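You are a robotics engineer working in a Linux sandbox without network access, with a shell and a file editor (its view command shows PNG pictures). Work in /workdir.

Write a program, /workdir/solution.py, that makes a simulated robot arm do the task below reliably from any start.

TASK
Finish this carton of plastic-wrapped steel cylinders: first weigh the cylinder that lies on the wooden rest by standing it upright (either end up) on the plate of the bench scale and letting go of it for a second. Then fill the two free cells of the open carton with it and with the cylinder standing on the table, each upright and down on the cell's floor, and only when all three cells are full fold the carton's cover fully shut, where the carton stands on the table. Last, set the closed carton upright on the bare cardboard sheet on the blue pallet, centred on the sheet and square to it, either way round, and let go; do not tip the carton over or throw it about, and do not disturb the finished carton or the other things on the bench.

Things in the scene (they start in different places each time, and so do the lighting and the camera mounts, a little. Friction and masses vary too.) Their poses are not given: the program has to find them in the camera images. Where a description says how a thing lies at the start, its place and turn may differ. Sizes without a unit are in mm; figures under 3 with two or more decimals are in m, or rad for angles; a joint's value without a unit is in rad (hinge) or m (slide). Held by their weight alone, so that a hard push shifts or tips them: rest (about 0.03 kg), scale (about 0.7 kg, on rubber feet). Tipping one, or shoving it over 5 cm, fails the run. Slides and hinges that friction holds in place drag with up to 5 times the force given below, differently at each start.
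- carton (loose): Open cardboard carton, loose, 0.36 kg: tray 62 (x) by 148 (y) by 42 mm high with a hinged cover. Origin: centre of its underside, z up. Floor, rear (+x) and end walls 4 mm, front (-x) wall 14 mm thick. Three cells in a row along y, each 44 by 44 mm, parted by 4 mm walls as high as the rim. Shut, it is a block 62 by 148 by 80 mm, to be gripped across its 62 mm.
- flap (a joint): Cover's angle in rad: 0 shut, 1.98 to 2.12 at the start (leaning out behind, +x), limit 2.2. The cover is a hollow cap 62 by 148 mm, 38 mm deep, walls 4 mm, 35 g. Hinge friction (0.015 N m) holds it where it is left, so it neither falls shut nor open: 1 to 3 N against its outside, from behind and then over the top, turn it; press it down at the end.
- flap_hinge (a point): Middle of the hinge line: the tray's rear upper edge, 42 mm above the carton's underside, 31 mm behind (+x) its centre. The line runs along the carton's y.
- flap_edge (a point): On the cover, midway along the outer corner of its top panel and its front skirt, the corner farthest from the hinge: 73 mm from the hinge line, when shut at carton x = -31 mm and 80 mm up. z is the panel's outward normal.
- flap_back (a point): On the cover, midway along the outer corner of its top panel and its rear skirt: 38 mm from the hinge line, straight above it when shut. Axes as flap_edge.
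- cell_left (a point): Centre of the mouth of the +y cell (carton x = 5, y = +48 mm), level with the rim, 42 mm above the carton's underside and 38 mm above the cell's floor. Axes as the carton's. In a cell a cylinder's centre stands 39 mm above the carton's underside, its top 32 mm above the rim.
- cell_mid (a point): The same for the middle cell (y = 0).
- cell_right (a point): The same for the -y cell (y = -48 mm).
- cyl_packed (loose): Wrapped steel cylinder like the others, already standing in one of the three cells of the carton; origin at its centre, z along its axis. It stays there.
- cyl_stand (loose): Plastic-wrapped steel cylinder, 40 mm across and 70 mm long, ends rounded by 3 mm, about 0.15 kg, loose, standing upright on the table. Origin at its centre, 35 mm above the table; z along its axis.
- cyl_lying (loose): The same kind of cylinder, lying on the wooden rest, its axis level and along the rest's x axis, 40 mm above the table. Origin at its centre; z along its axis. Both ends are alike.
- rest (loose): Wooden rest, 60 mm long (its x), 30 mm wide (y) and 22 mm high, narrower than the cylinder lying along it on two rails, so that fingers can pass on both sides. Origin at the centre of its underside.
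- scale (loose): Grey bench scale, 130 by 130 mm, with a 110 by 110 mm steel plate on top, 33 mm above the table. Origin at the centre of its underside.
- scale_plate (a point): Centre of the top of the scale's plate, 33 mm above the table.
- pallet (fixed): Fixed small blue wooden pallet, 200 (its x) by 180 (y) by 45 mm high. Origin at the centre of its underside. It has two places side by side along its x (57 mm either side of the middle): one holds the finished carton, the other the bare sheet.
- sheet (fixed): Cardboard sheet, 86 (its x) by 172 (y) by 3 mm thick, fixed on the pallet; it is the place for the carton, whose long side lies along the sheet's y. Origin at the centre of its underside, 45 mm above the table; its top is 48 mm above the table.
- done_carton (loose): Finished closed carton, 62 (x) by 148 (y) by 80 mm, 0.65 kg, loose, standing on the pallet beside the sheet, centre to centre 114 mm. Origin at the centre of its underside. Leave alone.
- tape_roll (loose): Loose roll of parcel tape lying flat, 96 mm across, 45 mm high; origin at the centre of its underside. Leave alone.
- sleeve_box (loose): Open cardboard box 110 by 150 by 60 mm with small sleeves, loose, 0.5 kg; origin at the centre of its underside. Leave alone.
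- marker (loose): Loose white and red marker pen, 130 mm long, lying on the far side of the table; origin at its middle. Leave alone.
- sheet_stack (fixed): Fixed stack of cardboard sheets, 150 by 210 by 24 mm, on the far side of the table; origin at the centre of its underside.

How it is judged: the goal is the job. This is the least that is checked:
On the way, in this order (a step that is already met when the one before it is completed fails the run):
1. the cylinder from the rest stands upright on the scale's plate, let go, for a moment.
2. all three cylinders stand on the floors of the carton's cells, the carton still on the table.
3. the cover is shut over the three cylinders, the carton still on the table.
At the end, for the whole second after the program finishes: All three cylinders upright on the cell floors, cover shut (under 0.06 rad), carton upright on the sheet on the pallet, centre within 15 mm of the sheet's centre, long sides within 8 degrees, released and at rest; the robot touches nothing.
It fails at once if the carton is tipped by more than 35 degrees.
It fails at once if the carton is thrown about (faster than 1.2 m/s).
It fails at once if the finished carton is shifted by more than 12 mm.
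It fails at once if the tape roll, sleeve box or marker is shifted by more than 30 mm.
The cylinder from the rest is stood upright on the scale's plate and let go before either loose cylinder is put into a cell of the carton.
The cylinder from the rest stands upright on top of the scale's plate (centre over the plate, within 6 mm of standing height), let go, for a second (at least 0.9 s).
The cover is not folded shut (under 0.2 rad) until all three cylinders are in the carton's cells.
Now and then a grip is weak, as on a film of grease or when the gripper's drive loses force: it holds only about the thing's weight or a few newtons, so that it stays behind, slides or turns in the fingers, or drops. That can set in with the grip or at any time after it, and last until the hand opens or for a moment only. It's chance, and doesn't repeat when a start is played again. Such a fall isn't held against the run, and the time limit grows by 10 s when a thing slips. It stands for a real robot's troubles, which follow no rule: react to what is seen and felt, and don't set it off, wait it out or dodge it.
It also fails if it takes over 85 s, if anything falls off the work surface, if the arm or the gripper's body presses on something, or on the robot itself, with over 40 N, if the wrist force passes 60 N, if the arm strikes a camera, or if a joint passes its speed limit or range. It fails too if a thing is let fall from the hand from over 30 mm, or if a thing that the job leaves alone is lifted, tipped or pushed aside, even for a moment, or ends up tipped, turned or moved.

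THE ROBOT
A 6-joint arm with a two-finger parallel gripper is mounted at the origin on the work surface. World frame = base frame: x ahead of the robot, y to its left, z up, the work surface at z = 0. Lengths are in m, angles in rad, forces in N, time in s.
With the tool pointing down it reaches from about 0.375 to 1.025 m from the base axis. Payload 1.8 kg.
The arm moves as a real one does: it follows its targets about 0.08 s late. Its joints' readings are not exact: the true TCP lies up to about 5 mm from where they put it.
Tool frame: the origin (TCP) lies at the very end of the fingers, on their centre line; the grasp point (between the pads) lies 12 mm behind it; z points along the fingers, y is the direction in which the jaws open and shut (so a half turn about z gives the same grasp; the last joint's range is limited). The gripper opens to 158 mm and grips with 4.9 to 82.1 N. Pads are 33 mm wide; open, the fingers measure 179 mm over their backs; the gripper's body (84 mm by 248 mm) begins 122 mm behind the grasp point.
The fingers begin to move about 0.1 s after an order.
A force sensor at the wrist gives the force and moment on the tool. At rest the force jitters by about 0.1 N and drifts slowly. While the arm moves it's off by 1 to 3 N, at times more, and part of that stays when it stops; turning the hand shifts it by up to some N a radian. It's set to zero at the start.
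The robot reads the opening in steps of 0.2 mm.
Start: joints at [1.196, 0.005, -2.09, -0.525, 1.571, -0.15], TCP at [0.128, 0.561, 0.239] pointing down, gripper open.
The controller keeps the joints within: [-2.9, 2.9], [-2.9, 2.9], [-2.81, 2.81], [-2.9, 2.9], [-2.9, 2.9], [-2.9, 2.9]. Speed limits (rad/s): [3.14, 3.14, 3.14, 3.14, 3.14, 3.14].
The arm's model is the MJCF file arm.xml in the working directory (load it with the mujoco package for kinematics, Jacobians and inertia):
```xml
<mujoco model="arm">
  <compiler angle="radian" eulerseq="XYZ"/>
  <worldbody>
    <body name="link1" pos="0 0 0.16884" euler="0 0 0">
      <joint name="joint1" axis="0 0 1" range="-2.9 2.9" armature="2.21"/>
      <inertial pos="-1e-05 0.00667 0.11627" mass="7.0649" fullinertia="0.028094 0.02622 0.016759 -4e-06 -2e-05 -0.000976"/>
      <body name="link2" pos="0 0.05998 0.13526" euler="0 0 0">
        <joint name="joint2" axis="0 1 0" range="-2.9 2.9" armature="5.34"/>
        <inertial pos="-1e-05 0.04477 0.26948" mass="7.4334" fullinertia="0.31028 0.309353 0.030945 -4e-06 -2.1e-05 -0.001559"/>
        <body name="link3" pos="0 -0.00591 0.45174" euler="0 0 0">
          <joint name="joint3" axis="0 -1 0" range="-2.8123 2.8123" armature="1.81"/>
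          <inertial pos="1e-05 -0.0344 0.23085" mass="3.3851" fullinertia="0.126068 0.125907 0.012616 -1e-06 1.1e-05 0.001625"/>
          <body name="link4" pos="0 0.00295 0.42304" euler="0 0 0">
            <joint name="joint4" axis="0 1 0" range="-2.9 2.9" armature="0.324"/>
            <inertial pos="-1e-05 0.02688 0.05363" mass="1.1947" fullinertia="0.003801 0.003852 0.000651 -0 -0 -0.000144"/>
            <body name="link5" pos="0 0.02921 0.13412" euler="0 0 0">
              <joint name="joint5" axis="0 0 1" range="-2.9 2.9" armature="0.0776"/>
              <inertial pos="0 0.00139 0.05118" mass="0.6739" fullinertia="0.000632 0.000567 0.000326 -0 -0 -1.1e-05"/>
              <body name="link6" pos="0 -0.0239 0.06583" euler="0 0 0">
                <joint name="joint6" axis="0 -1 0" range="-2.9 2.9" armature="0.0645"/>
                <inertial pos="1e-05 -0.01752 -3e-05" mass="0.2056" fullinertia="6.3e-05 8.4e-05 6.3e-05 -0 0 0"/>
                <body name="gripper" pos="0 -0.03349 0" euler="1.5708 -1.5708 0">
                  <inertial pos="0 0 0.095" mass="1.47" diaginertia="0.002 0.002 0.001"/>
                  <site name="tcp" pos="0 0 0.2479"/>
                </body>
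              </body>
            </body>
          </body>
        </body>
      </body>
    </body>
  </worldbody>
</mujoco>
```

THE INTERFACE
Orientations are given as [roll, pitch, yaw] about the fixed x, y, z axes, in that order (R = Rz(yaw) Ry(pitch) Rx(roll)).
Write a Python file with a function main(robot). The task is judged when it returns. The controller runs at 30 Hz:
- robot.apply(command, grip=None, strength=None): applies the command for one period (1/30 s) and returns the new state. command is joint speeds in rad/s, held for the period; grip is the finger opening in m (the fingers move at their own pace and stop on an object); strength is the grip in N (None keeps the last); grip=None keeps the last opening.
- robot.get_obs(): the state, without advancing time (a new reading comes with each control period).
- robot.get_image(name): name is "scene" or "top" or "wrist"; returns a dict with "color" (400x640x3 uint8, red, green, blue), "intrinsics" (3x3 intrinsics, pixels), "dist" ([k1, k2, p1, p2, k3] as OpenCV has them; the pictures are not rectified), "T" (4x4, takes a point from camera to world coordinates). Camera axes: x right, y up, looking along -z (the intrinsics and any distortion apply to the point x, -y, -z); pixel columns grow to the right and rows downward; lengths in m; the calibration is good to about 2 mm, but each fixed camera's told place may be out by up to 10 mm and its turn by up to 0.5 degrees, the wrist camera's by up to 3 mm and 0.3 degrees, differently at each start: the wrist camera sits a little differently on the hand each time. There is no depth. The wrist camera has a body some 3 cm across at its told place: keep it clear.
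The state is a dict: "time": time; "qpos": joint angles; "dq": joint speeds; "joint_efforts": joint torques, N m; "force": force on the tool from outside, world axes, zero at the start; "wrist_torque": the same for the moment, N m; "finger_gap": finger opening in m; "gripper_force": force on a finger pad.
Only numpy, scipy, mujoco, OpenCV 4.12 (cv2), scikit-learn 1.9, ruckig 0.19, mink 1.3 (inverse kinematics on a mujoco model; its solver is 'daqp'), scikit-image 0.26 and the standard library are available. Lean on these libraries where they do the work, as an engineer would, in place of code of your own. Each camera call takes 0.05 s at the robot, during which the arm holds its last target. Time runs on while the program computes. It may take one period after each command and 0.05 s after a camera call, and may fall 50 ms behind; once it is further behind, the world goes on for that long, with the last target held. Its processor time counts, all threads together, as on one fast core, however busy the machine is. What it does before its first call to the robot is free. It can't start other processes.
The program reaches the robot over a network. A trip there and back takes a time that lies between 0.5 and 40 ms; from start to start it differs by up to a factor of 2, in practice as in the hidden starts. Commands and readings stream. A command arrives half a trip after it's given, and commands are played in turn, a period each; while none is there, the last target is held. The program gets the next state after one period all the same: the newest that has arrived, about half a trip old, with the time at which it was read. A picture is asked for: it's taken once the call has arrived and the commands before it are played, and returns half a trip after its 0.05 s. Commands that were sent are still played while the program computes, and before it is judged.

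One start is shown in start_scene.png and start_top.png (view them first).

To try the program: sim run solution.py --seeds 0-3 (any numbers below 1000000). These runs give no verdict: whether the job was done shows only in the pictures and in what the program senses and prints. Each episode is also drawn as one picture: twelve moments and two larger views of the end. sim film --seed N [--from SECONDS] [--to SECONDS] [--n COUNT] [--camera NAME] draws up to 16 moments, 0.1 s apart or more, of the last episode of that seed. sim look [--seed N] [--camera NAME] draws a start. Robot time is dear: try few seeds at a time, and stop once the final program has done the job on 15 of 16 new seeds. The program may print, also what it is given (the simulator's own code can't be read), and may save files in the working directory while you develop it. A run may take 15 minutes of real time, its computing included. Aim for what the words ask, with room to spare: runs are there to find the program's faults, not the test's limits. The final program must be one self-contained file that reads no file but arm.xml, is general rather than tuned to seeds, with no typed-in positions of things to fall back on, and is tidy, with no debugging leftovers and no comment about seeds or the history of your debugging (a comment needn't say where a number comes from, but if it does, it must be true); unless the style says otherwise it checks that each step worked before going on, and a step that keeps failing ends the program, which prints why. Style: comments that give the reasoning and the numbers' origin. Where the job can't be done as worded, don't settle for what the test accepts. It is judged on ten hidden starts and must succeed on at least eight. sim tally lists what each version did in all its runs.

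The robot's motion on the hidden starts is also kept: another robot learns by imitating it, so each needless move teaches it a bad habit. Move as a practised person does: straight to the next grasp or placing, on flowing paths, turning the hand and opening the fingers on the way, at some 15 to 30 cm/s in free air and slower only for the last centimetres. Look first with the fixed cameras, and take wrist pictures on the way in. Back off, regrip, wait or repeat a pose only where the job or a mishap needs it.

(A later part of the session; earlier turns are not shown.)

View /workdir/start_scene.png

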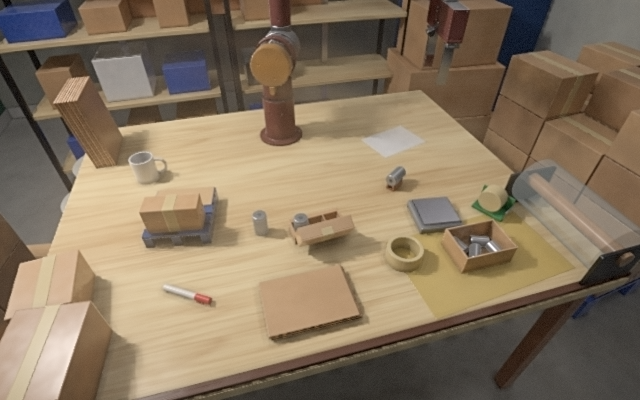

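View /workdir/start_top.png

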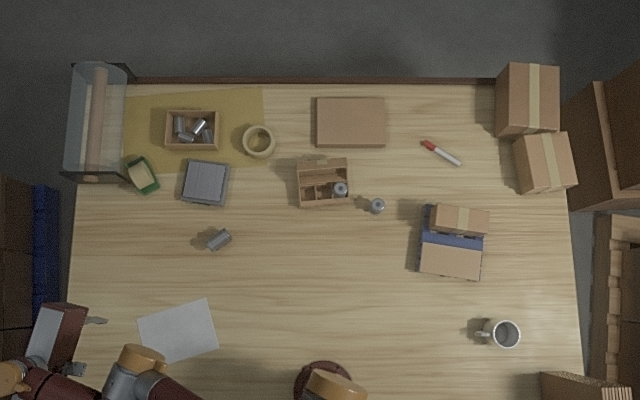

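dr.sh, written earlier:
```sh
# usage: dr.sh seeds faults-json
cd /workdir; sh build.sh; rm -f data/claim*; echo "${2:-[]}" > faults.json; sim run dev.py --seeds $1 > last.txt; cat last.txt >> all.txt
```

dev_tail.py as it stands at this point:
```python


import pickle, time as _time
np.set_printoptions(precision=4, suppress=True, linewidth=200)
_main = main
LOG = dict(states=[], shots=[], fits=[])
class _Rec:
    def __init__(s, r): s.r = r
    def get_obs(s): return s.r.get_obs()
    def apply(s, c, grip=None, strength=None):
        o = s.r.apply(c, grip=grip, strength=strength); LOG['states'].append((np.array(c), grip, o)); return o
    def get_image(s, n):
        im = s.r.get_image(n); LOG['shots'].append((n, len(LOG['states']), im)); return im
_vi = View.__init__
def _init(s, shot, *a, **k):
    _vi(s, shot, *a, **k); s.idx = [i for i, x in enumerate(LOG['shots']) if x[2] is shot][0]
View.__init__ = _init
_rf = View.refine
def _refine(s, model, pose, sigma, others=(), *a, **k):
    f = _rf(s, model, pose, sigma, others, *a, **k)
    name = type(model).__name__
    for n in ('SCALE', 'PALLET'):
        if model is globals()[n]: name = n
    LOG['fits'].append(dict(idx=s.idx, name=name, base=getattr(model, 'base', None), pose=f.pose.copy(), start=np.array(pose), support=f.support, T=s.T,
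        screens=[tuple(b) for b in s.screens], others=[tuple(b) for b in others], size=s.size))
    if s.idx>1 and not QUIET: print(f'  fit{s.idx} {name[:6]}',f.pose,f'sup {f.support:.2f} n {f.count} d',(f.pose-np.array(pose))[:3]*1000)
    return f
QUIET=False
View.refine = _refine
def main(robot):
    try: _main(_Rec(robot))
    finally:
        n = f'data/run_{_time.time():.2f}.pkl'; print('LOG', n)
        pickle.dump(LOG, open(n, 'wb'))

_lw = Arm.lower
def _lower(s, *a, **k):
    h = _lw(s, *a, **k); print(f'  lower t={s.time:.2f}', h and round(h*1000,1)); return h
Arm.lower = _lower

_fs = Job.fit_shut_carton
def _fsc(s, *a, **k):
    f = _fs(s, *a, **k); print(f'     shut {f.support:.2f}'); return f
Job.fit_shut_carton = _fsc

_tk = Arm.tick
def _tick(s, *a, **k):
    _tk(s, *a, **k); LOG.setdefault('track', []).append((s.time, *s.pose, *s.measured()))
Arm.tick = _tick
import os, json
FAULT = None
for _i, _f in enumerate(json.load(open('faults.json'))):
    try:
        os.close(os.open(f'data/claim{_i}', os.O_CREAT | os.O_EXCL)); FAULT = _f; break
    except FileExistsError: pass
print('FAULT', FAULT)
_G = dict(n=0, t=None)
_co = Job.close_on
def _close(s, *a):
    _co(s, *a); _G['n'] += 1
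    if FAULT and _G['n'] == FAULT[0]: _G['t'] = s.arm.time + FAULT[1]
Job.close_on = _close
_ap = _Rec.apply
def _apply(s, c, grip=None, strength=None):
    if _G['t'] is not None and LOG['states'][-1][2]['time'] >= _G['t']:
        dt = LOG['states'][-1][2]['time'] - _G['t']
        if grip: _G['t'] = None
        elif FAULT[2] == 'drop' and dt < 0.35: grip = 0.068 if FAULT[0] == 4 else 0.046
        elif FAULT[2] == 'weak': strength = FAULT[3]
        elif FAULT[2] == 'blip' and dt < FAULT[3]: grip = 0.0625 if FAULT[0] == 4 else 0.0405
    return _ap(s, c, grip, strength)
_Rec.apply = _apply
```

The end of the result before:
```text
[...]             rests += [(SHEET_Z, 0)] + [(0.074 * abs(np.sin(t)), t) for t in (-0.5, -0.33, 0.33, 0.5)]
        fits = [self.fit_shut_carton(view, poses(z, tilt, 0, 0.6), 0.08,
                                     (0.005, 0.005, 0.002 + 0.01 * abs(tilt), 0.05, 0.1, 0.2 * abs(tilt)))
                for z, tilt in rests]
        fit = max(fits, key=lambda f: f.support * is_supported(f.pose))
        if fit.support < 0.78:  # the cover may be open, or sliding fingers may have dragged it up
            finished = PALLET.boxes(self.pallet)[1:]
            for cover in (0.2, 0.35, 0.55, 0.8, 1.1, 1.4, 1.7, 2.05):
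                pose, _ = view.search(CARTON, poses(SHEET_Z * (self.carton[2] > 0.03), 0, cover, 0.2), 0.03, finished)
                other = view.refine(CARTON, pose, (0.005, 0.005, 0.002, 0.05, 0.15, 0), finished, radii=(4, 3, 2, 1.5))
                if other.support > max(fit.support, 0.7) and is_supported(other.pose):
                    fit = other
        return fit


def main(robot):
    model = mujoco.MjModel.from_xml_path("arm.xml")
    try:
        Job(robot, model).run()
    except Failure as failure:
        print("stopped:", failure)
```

```bash
cd /workdir && sed -i 's/def _close(s, \*a):/def _close(s, *a, **k):/; s/_co(s, \*a); /_co(s, *a, **k); /' dev_tail.py && sh dr.sh 10-13 '[[4,0.0,"weak",4.9],[4,1.5,"drop"],[4,1.0,"weak",4.9]]'; grep -v "^  fit" last.txt
```

```text
seed 10: ran (36.78 s, 0.15 s of it while the program computed)
  peaks (forces smoothed over 0.04 s; joint_speed as a share of its limit): {'wrist_N': 15.21, 'joint_speed': 0.4}
  printed:
    FAULT [4, 1.5, 'drop']
      fit2 Cylind [0.4765 0.3364 0.04   1.9998 1.5708] sup 0.75 n 84 d [-1.3849  1.8773  0.0129]
      fit3 Cylind [-0.0014  0.0002 -0.0078  0.      0.7848] sup 0.67 n 82 d [-0.5436  0.2035  3.2146]
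      fit3 Cylind [-0.002   0.0002 -0.0063  0.      0.7819] sup 0.66 n 82 d [0.2137 0.1917 0.3438]
      fit3 Cylind [ 0.0115  0.0002 -0.0016  0.      0.8084] sup 0.49 n 83 d [0.1297 0.1666 0.7428]
      fit3 Cylind [0.0078 0.0003 0.0047 0.     0.7801] sup 0.52 n 84 d [-0.6491  0.253   2.7737]
      lower t=7.30 -0.9
      fit4 Cylind [0.635  0.2541 0.0668 0.     0.    ] sup 0.85 n 84 d [ 0.2788  0.133  -0.2968]
      fit5 Cylind [-0.0015  0.0002  0.011   0.     -0.004 ] sup 0.86 n 84 d [-0.2224  0.1791  1.3251]
      fit5 Carton [ 0.4655  0.1138 -0.0027 -0.0877  2.0476  0.    ] sup 0.84 n 229 d [ 0.1838 -0.2815 -2.7224]
      lower t=12.64 0.8
      fit6 Cylind [-0.0017  0.0001  0.0114  0.     -0.0064] sup 0.79 n 84 d [-0.2036  0.1419  0.3792]
      fit6 Cylind [-0.0038  0.0001  0.0156  0.     -0.0166] sup 0.73 n 84 d [ 0.181   0.1346 -1.4427]
      fit6 Cylind [-0.0066 -0.0001  0.0188  0.     -0.0623] sup 0.68 n 84 d [ 0.0372 -0.1071 -4.2037]
      fit6 Cylind [-0.0072  0.0001  0.0268  0.      0.0042] sup 0.63 n 84 d [ 0.5047  0.0708 -2.2708]
      fit7 Cylind [ 0.4678 -0.0974  0.0321  0.      0.    ] sup 0.98 n 84 d [ 0.3925 -0.7289 -0.1697]
      fit7 PALLET [ 0.5089 -0.3836 -0.0027  3.1946] sup 0.00 n 0 d [0. 0. 0.]
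      fit8 Cylind [-0.0013  0.0001  0.0114  0.     -0.0191] sup 0.79 n 84 d [ 0.0837  0.1465 -0.0289]
      fit8 Cylind [-0.003   0.0002  0.0172  0.     -0.0036] sup 0.69 n 84 d [ 0.1184  0.1762 -0.2313]
      fit8 Cylind [-0.0039  0.0001  0.022   0.     -0.0023] sup 0.64 n 84 d [ 0.9692  0.0605 -1.4648]
      fit8 Cylind [-0.0052 -0.0001  0.0258  0.      0.0093] sup 0.63 n 84 d [ 1.6015 -0.0626 -3.6767]
      fit8 Carton [ 0.4653  0.1147 -0.0026 -0.0945  2.0513  0.    ] sup 0.86 n 191 d [0.777  0.7713 0.127 ]
      lower t=18.87 -0.3
      fit9 Cylind [-0.0028 -0.      0.0105  0.     -0.0674] sup 0.83 n 84 d [-1.4467 -0.0195 -0.9547]
      lower t=22.45 -0.3
      fit10 Carton [ 0.4645  0.1144 -0.0024 -0.0866  0.0011  0.    ] sup 0.97 n 99 d [0.2701 0.5744 0.2226]
         shut 0.94
    26.3 s: the carton slipped out of the fingers
      fit11 Carton [ 0.4586 -0.1865 -0.0024 -0.0589  0.0003  0.    ] sup 0.24 n 21 d [ 0.5153 -0.2628 -0.0508]
         shut 0.22
      fit12 Carton [ 0.4615 -0.1584 -0.0045 -0.11    0.1944  0.    ] sup 0.95 n 106 d [-7.4583  0.1849 -1.9009]
         shut 0.90
      fit12 Carton [ 0.4602 -0.1696  0.0431 -0.1114 -0.0048  0.    ] sup 0.37 n 89 d [-0.0276 -0.9099 -2.2596]
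         shut 0.60
      fit12 Carton [ 0.4582 -0.1986  0.0347 -0.198  -0.0523 -0.511 ] sup 0.41 n 125 d [ 0.5487 -0.2229  1.8304]
         shut 0.58
      fit12 Carton [ 0.4627 -0.1853  0.0168 -0.162  -0.0273 -0.2974] sup 0.53 n 100 d [0.3603 3.1764 0.6188]
         shut 0.66
      fit12 Carton [ 0.4652 -0.139   0.0408 -0.0665 -0.0533  0.3139] sup 0.53 n 88 d [ 2.254  -1.1105 -1.3369]
         shut 0.67
      fit12 Carton [ 0.4659 -0.1289  0.0675 -0.1233  0.0318  0.5266] sup 0.51 n 104 d [-0.9311  1.0772 -1.7946]
         shut 0.62
      lower t=29.75 1.6
      fit13 Carton [ 0.4602 -0.1592 -0.0024 -0.1047  0.0079  0.    ] sup 0.98 n 99 d [-0.3697 -0.8937  2.0721]
         shut 0.94
      fit14 Carton [ 0.4516 -0.3844  0.0774  0.0513  0.      0.0015] sup 0.90 n 72 d [ 0.3204 -0.2378  1.1806]
         shut 0.82
      fit14 PALLET [ 0.5108 -0.3857 -0.0026  3.1885] sup 0.56 n 109 d [-0.3745  0.1944  0.    ]
      lower t=34.29 0.8
      fit15 PALLET [ 0.5121 -0.3854 -0.0026  3.1828] sup 0.66 n 117 d [0.1853 0.2535 0.    ]
      fit15 Carton [ 0.4538 -0.3891  0.0455  0.0494 -0.0028  0.    ] sup 0.88 n 99 d [ 0.2123  0.7674 -0.6828]
         shut 0.89
    done: the carton is 1.8 mm and 0.5 degrees off the sheet's middle
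    LOG data/run_1799218706.08.pkl
seed 11: stopped at 25.01 s: the program stopped with an error, or used up its computing time (25.01 s, 0.06 s of it while the program computed)
  peaks (forces smoothed over 0.04 s; joint_speed as a share of its limit): {'wrist_N': 16.64, 'joint_speed': 0.4}
  printed:
    Traceback (most recent call last):
      File "/workdir/dev.py", line 1623, in main
        try: _main(_Rec(robot))
             ~~~~~^^^^^^^^^^^^^
      File "/workdir/dev.py", line 1590, in main
        Job(robot, model).run()
        ~~~~~~~~~~~~~~~~~~~~~^^
      File "/workdir/dev.py", line 923, in run
        self.finish_carton()
        ~~~~~~~~~~~~~~~~~~^^
      File "/workdir/dev.py", line 1467, in finish_carton
        self.find_carton()
        ~~~~~~~~~~~~~~~~^^
      File "/workdir/dev.py", line 1544, in find_carton
        if fit.support > 0.75 and fit.pose[4] < AJAR and np.linalg.norm((fit.pose - arm.goal)[:2]) < 0.005:
                                                                         ~~~~~~~~~^~~~~~~~~~
    ValueError: operands could not be broadcast together with shapes (6,) (5,) 
    FAULT [4, 0.0, 'weak', 4.9]
      fit2 Cylind [ 0.4312  0.2095  0.0397 -1.2067  1.5708] sup 0.73 n 84 d [-0.482   1.8094 -0.3424]
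      fit3 Cylind [ 0.0003 -0.0001 -0.0126  0.      0.7912] sup 0.61 n 82 d [ 1.3596 -0.1294 -0.9087]
      fit3 Cylind [-0.0018  0.0001 -0.0067  0.      0.7263] sup 0.75 n 84 d [-1.0209  0.0739  0.6468]
      fit3 Cylind [ 0.0061 -0.     -0.0048  0.      0.8115] sup 0.40 n 82 d [ 1.1861 -0.017  -1.7698]
      fit3 Cylind [ 0.0087  0.     -0.0008  0.      0.7565] sup 0.42 n 84 d [ 1.2477  0.0418 -2.1282]
      lower t=7.58 -2.4
      fit4 Cylind [0.5146 0.3346 0.0654 0.     0.    ] sup 0.81 n 84 d [-0.4672  0.9837 -0.0804]
      fit5 Cylind [ 0.0013 -0.      0.0121  0.      0.0014] sup 0.82 n 84 d [ 0.1755 -0.0026  0.0189]
      fit5 Carton [ 0.5809  0.0025 -0.0028 -0.2735  2.0162  0.    ] sup 0.84 n 244 d [ 1.1983 -0.7768 -2.7898]
      lower t=13.22 0.0
      fit6 Cylind [ 0.0012 -0.0001  0.0103  0.     -0.0153] sup 0.82 n 84 d [-0.1032 -0.1274 -1.8157]
      fit7 Cylind [ 0.5178 -0.1376  0.032   0.      0.    ] sup 0.90 n 84 d [ 0.102  -0.5315 -0.1647]
      fit7 PALLET [ 0.3971 -0.3836 -0.0028  0.1243] sup 1.00 n 12 d [0.3394 0.0696 0.    ]
      fit8 Cylind [ 0.002  -0.0001  0.0107  0.     -0.0069] sup 0.85 n 84 d [ 0.0347 -0.0881 -1.1992]
      fit8 Carton [ 0.5808  0.0034 -0.0032 -0.2737  2.0166  0.    ] sup 0.92 n 190 d [-0.3827 -0.0514 -0.3608]
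      lower t=18.94 1.2
      fit9 Cylind [ 0.0019 -0.0001  0.0094  0.     -0.0109] sup 0.86 n 84 d [-0.0029 -0.1217 -1.3233]
      lower t=22.50 -0.1
      fit10 Carton [ 0.5793  0.0031 -0.0023 -0.2754  0.004   0.    ] sup 0.89 n 99 d [-0.3217  0.3777  0.8743]
         shut 0.91
    24.8 s: the grip on the carton gave way as it was lifted
      fit11 Carton [ 0.5792  0.0028 -0.0019 -0.2719  0.0181  0.    ] sup 0.92 n 72 d [-0.3852 -0.2378  0.3642]
         shut 0.82
    LOG data/run_1799218674.90.pkl
seed 12: ran (31.04 s, 0.17 s of it while the program computed)
  peaks (forces smoothed over 0.04 s; joint_speed as a share of its limit): {'wrist_N': 15.31, 'joint_speed': 0.4}
  printed:
    FAULT [4, 1.0, 'weak', 4.9]
      fit2 Cylind [0.4659 0.3715 0.0394 2.0992 1.5708] sup 0.76 n 84 d [-0.8774  2.4403 -0.5628]
      fit3 Cylind [ 0.0004  0.0001 -0.0103  0.      0.7888] sup 0.61 n 82 d [-0.266   0.0751  1.6709]
      fit3 Cylind [-0.0001  0.     -0.0064  0.      0.7594] sup 0.71 n 83 d [-0.4107  0.0102  1.2457]
      fit3 Cylind [-0.0006 -0.0001  0.0011  0.      0.7399] sup 0.48 n 84 d [-1.9027 -0.1395  4.4251]
      fit3 Cylind [ 0.0107  0.     -0.0006  0.      0.7696] sup 0.48 n 84 d [ 0.5531  0.0058 -1.628 ]
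      lower t=7.56 -3.0
      fit4 Cylind [0.6423 0.319  0.0649 0.     0.    ] sup 0.74 n 84 d [-0.9169  0.3795 -0.1012]
      fit5 Cylind [-0.0013  0.      0.011   0.      0.0037] sup 0.89 n 84 d [0.0775 0.0434 0.6247]
      fit5 Carton [ 0.5261  0.0815 -0.0027 -0.099   2.0311  0.    ] sup 0.91 n 223 d [-0.4745 -2.0289 -2.7387]
      lower t=13.22 -0.6
      fit6 Cylind [-0.0015 -0.      0.0094  0.     -0.0053] sup 0.87 n 84 d [ 0.6821 -0.0386 -1.6142]
      fit7 Cylind [ 0.4712 -0.1591  0.0322  0.      0.    ] sup 0.93 n 84 d [ 0.1723  0.1112 -0.0497]
      fit7 PALLET [ 0.5811 -0.2933 -0.0027  0.1557] sup 0.85 n 135 d [0.5767 0.6575 0.    ]
      fit8 Cylind [ 0.0011  0.0001  0.0117  0.     -0.0019] sup 0.86 n 84 d [-0.0534  0.1133  0.4682]
      fit8 Carton [ 0.5258  0.0819 -0.0033 -0.0998  2.0356  0.    ] sup 0.85 n 190 d [ 0.7053  0.3554 -0.5528]
      lower t=19.73 -0.2
      fit9 Cylind [ 0.0012 -0.      0.0105  0.     -0.0097] sup 0.80 n 84 d [-0.71  -0.014 -1.236]
      fit9 Cylind [0.0002 0.0001 0.0182 0.     0.0236] sup 0.56 n 84 d [0.7995 0.1106 0.489 ]
      fit9 Cylind [-0.0034  0.0003  0.0253  0.      0.0107] sup 0.60 n 84 d [-0.1815  0.263   1.6146]
      fit9 Cylind [-0.0058  0.0001  0.0287  0.     -0.0216] sup 0.71 n 84 d [-0.8172  0.1211 -0.9906]
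      lower t=23.29 0.2
      fit10 Carton [ 0.5255  0.0816 -0.0032 -0.0983 -0.0059  0.    ] sup 0.98 n 99 d [-0.1433 -0.2961  0.1181]
         shut 0.94
      fit11 Carton [ 0.6361 -0.285   0.0745  0.1561  0.     -0.0022] sup 0.72 n 64 d [ 0.0355 -0.5837  0.8056]
         shut 0.73
      fit11 PALLET [ 0.5821 -0.2945 -0.0033  0.1556] sup 0.56 n 93 d [-0.0991  0.2626  0.    ]
      lower t=28.54 0.8
      fit12 PALLET [ 0.5817 -0.2944 -0.0033  0.1587] sup 0.58 n 109 d [0.6264 0.2257 0.    ]
      fit12 Carton [ 0.6398 -0.2865  0.0455  0.153   0.005   0.    ] sup 0.85 n 89 d [-0.4543 -0.1612 -0.0974]
         shut 0.86
    done: the carton is 2.1 mm and 0.3 degrees off the sheet's middle
    LOG data/run_1799218687.29.pkl
seed 13: ran (30.27 s, 0.11 s of it while the program computed)
  peaks (forces smoothed over 0.04 s; joint_speed as a share of its limit): {'wrist_N': 17.96, 'joint_speed': 0.39}
  printed:
    FAULT None
      fit2 Cylind [0.4176 0.2996 0.0389 2.2564 1.5708] sup 0.76 n 84 d [-1.5144  0.9914 -1.0681]
      fit3 Cylind [-0.0009 -0.0003 -0.0097  0.      0.7921] sup 0.75 n 81 d [ 0.22   -0.2528  1.9021]
      fit3 Cylind [-0.0016 -0.0001 -0.0066  0.      0.7332] sup 0.88 n 84 d [-0.7871 -0.0622  0.6698]
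      fit3 Cylind [ 0.0106  0.0001 -0.0033  0.      0.7928] sup 0.46 n 84 d [ 0.429   0.1247 -0.3838]
      fit3 Cylind [ 0.0096  0.0001 -0.0011  0.      0.7898] sup 0.49 n 84 d [ 1.4539  0.0664 -2.4673]
      lower t=7.33 -2.8
      fit4 Cylind [0.5668 0.2035 0.0651 0.     0.    ] sup 0.87 n 84 d [ 0.2279  0.5075 -0.0345]
      fit5 Cylind [ 0.0004 -0.      0.0099  0.     -0.0039] sup 0.92 n 84 d [-0.0785 -0.0113 -1.2826]
      fit5 Carton [ 0.5301  0.0408 -0.0031 -0.2665  1.9951  0.    ] sup 0.83 n 228 d [ 0.8432 -0.7234 -3.0686]
      lower t=12.24 1.3
      fit6 Cylind [ 0.0006 -0.      0.0098  0.     -0.0039] sup 0.82 n 84 d [ 0.1649 -0.004  -0.0807]
      fit7 Cylind [ 0.4901 -0.2185  0.0318  0.      0.    ] sup 0.81 n 84 d [-0.1334 -0.9239 -0.1326]
      fit7 PALLET [ 0.4831 -0.3695 -0.0031  0.0488] sup 0.72 n 97 d [ 0.1914 -0.1562  0.    ]
      fit8 Cylind [ 0.0004  0.0001  0.0121  0.     -0.0005] sup 0.86 n 84 d [-0.0879  0.1122  0.4799]
      fit8 Carton [ 0.5302  0.0416 -0.0033 -0.27    1.997   0.    ] sup 0.76 n 197 d [ 1.0417  0.4943 -0.1928]
      lower t=18.87 -0.4
      fit9 Cylind [ 0.0008 -0.      0.0108  0.     -0.006 ] sup 0.87 n 84 d [-0.3966 -0.0381 -1.3022]
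      lower t=22.39 0.1
      fit10 Carton [ 0.5293  0.0414 -0.0029 -0.2689  0.0054  0.    ] sup 0.94 n 99 d [-0.1045 -0.0961  0.3252]
         shut 0.68
      fit11 Carton [ 0.5401 -0.3633  0.0753  0.0435  0.      0.0004] sup 0.81 n 72 d [ 0.0377 -0.1768  1.1495]
         shut 0.69
      fit11 Carton [ 0.5398 -0.3788  0.072   0.0465  0.     -0.2683] sup 0.56 n 80 d [ 0.4583 -1.9089  2.8945]
         shut 0.53
      fit11 Carton [ 0.5376 -0.3593  0.0709  0.0416  0.      0.0274] sup 0.48 n 56 d [-0.9485 -0.0683  4.7664]
         shut 0.52
      fit11 Carton [ 0.5385 -0.3461  0.0691  0.007   0.      0.1781] sup 0.37 n 59 d [-0.6639 -4.122  -3.0379]
         shut 0.48
      fit11 Carton [ 0.5383 -0.3667  0.0544  0.021   0.     -0.2225] sup 0.31 n 74 d [-1.6708  1.7425 -0.7319]
         shut 0.39
      fit11 Carton [ 0.536  -0.3562  0.0558  0.0431  0.      0.0006] sup 0.27 n 66 d [0.5723 0.2742 1.6878]
         shut 0.40
      fit11 Carton [ 0.5344 -0.3376  0.0622  0.0417  0.      0.2443] sup 0.50 n 54 d [-1.1626 -1.4885  1.1556]
         shut 0.54
      fit11 Carton [ 0.552  -0.3583  0.0384  0.0145  0.     -0.2387] sup 0.16 n 75 d [ 0.1485 -0.0789  0.7328]
         shut 0.30
      fit11 Carton [ 0.5339 -0.3444  0.0387  0.0412  0.     -0.0069] sup 0.25 n 64 d [-1.0507 -0.4059 -0.4696]
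         shut 0.38
      fit11 Carton [ 0.535  -0.3301  0.0573  0.0157  0.      0.3046] sup 0.36 n 53 d [-0.2905  0.8786 10.6825]
         shut 0.42
      fit11 PALLET [ 0.4844 -0.3695 -0.0033  0.0463] sup 0.71 n 94 d [0.5674 0.0454 0.    ]
      lower t=27.77 1.0
      fit12 PALLET [ 0.4836 -0.3698 -0.0033  0.0499] sup 0.64 n 121 d [ 0.1986 -0.2518  0.    ]
      fit12 Carton [ 0.5441 -0.3666  0.0458  0.0521  0.0045  0.    ] sup 0.79 n 99 d [-0.8707  0.11    0.1423]
         shut 0.77
    done: the carton is 3.6 mm and 0.1 degrees off the sheet's middle
    LOG data/run_1799218688.35.pkl
seed 10 drawn, picture: /workdir/pics/film_41_10.png
seed 11 drawn, picture: /workdir/pics/film_41_11.png
seed 12 drawn, picture: /workdir/pics/film_41_12.png
seed 13 drawn, picture: /workdir/pics/film_41_13.png
4 run
```

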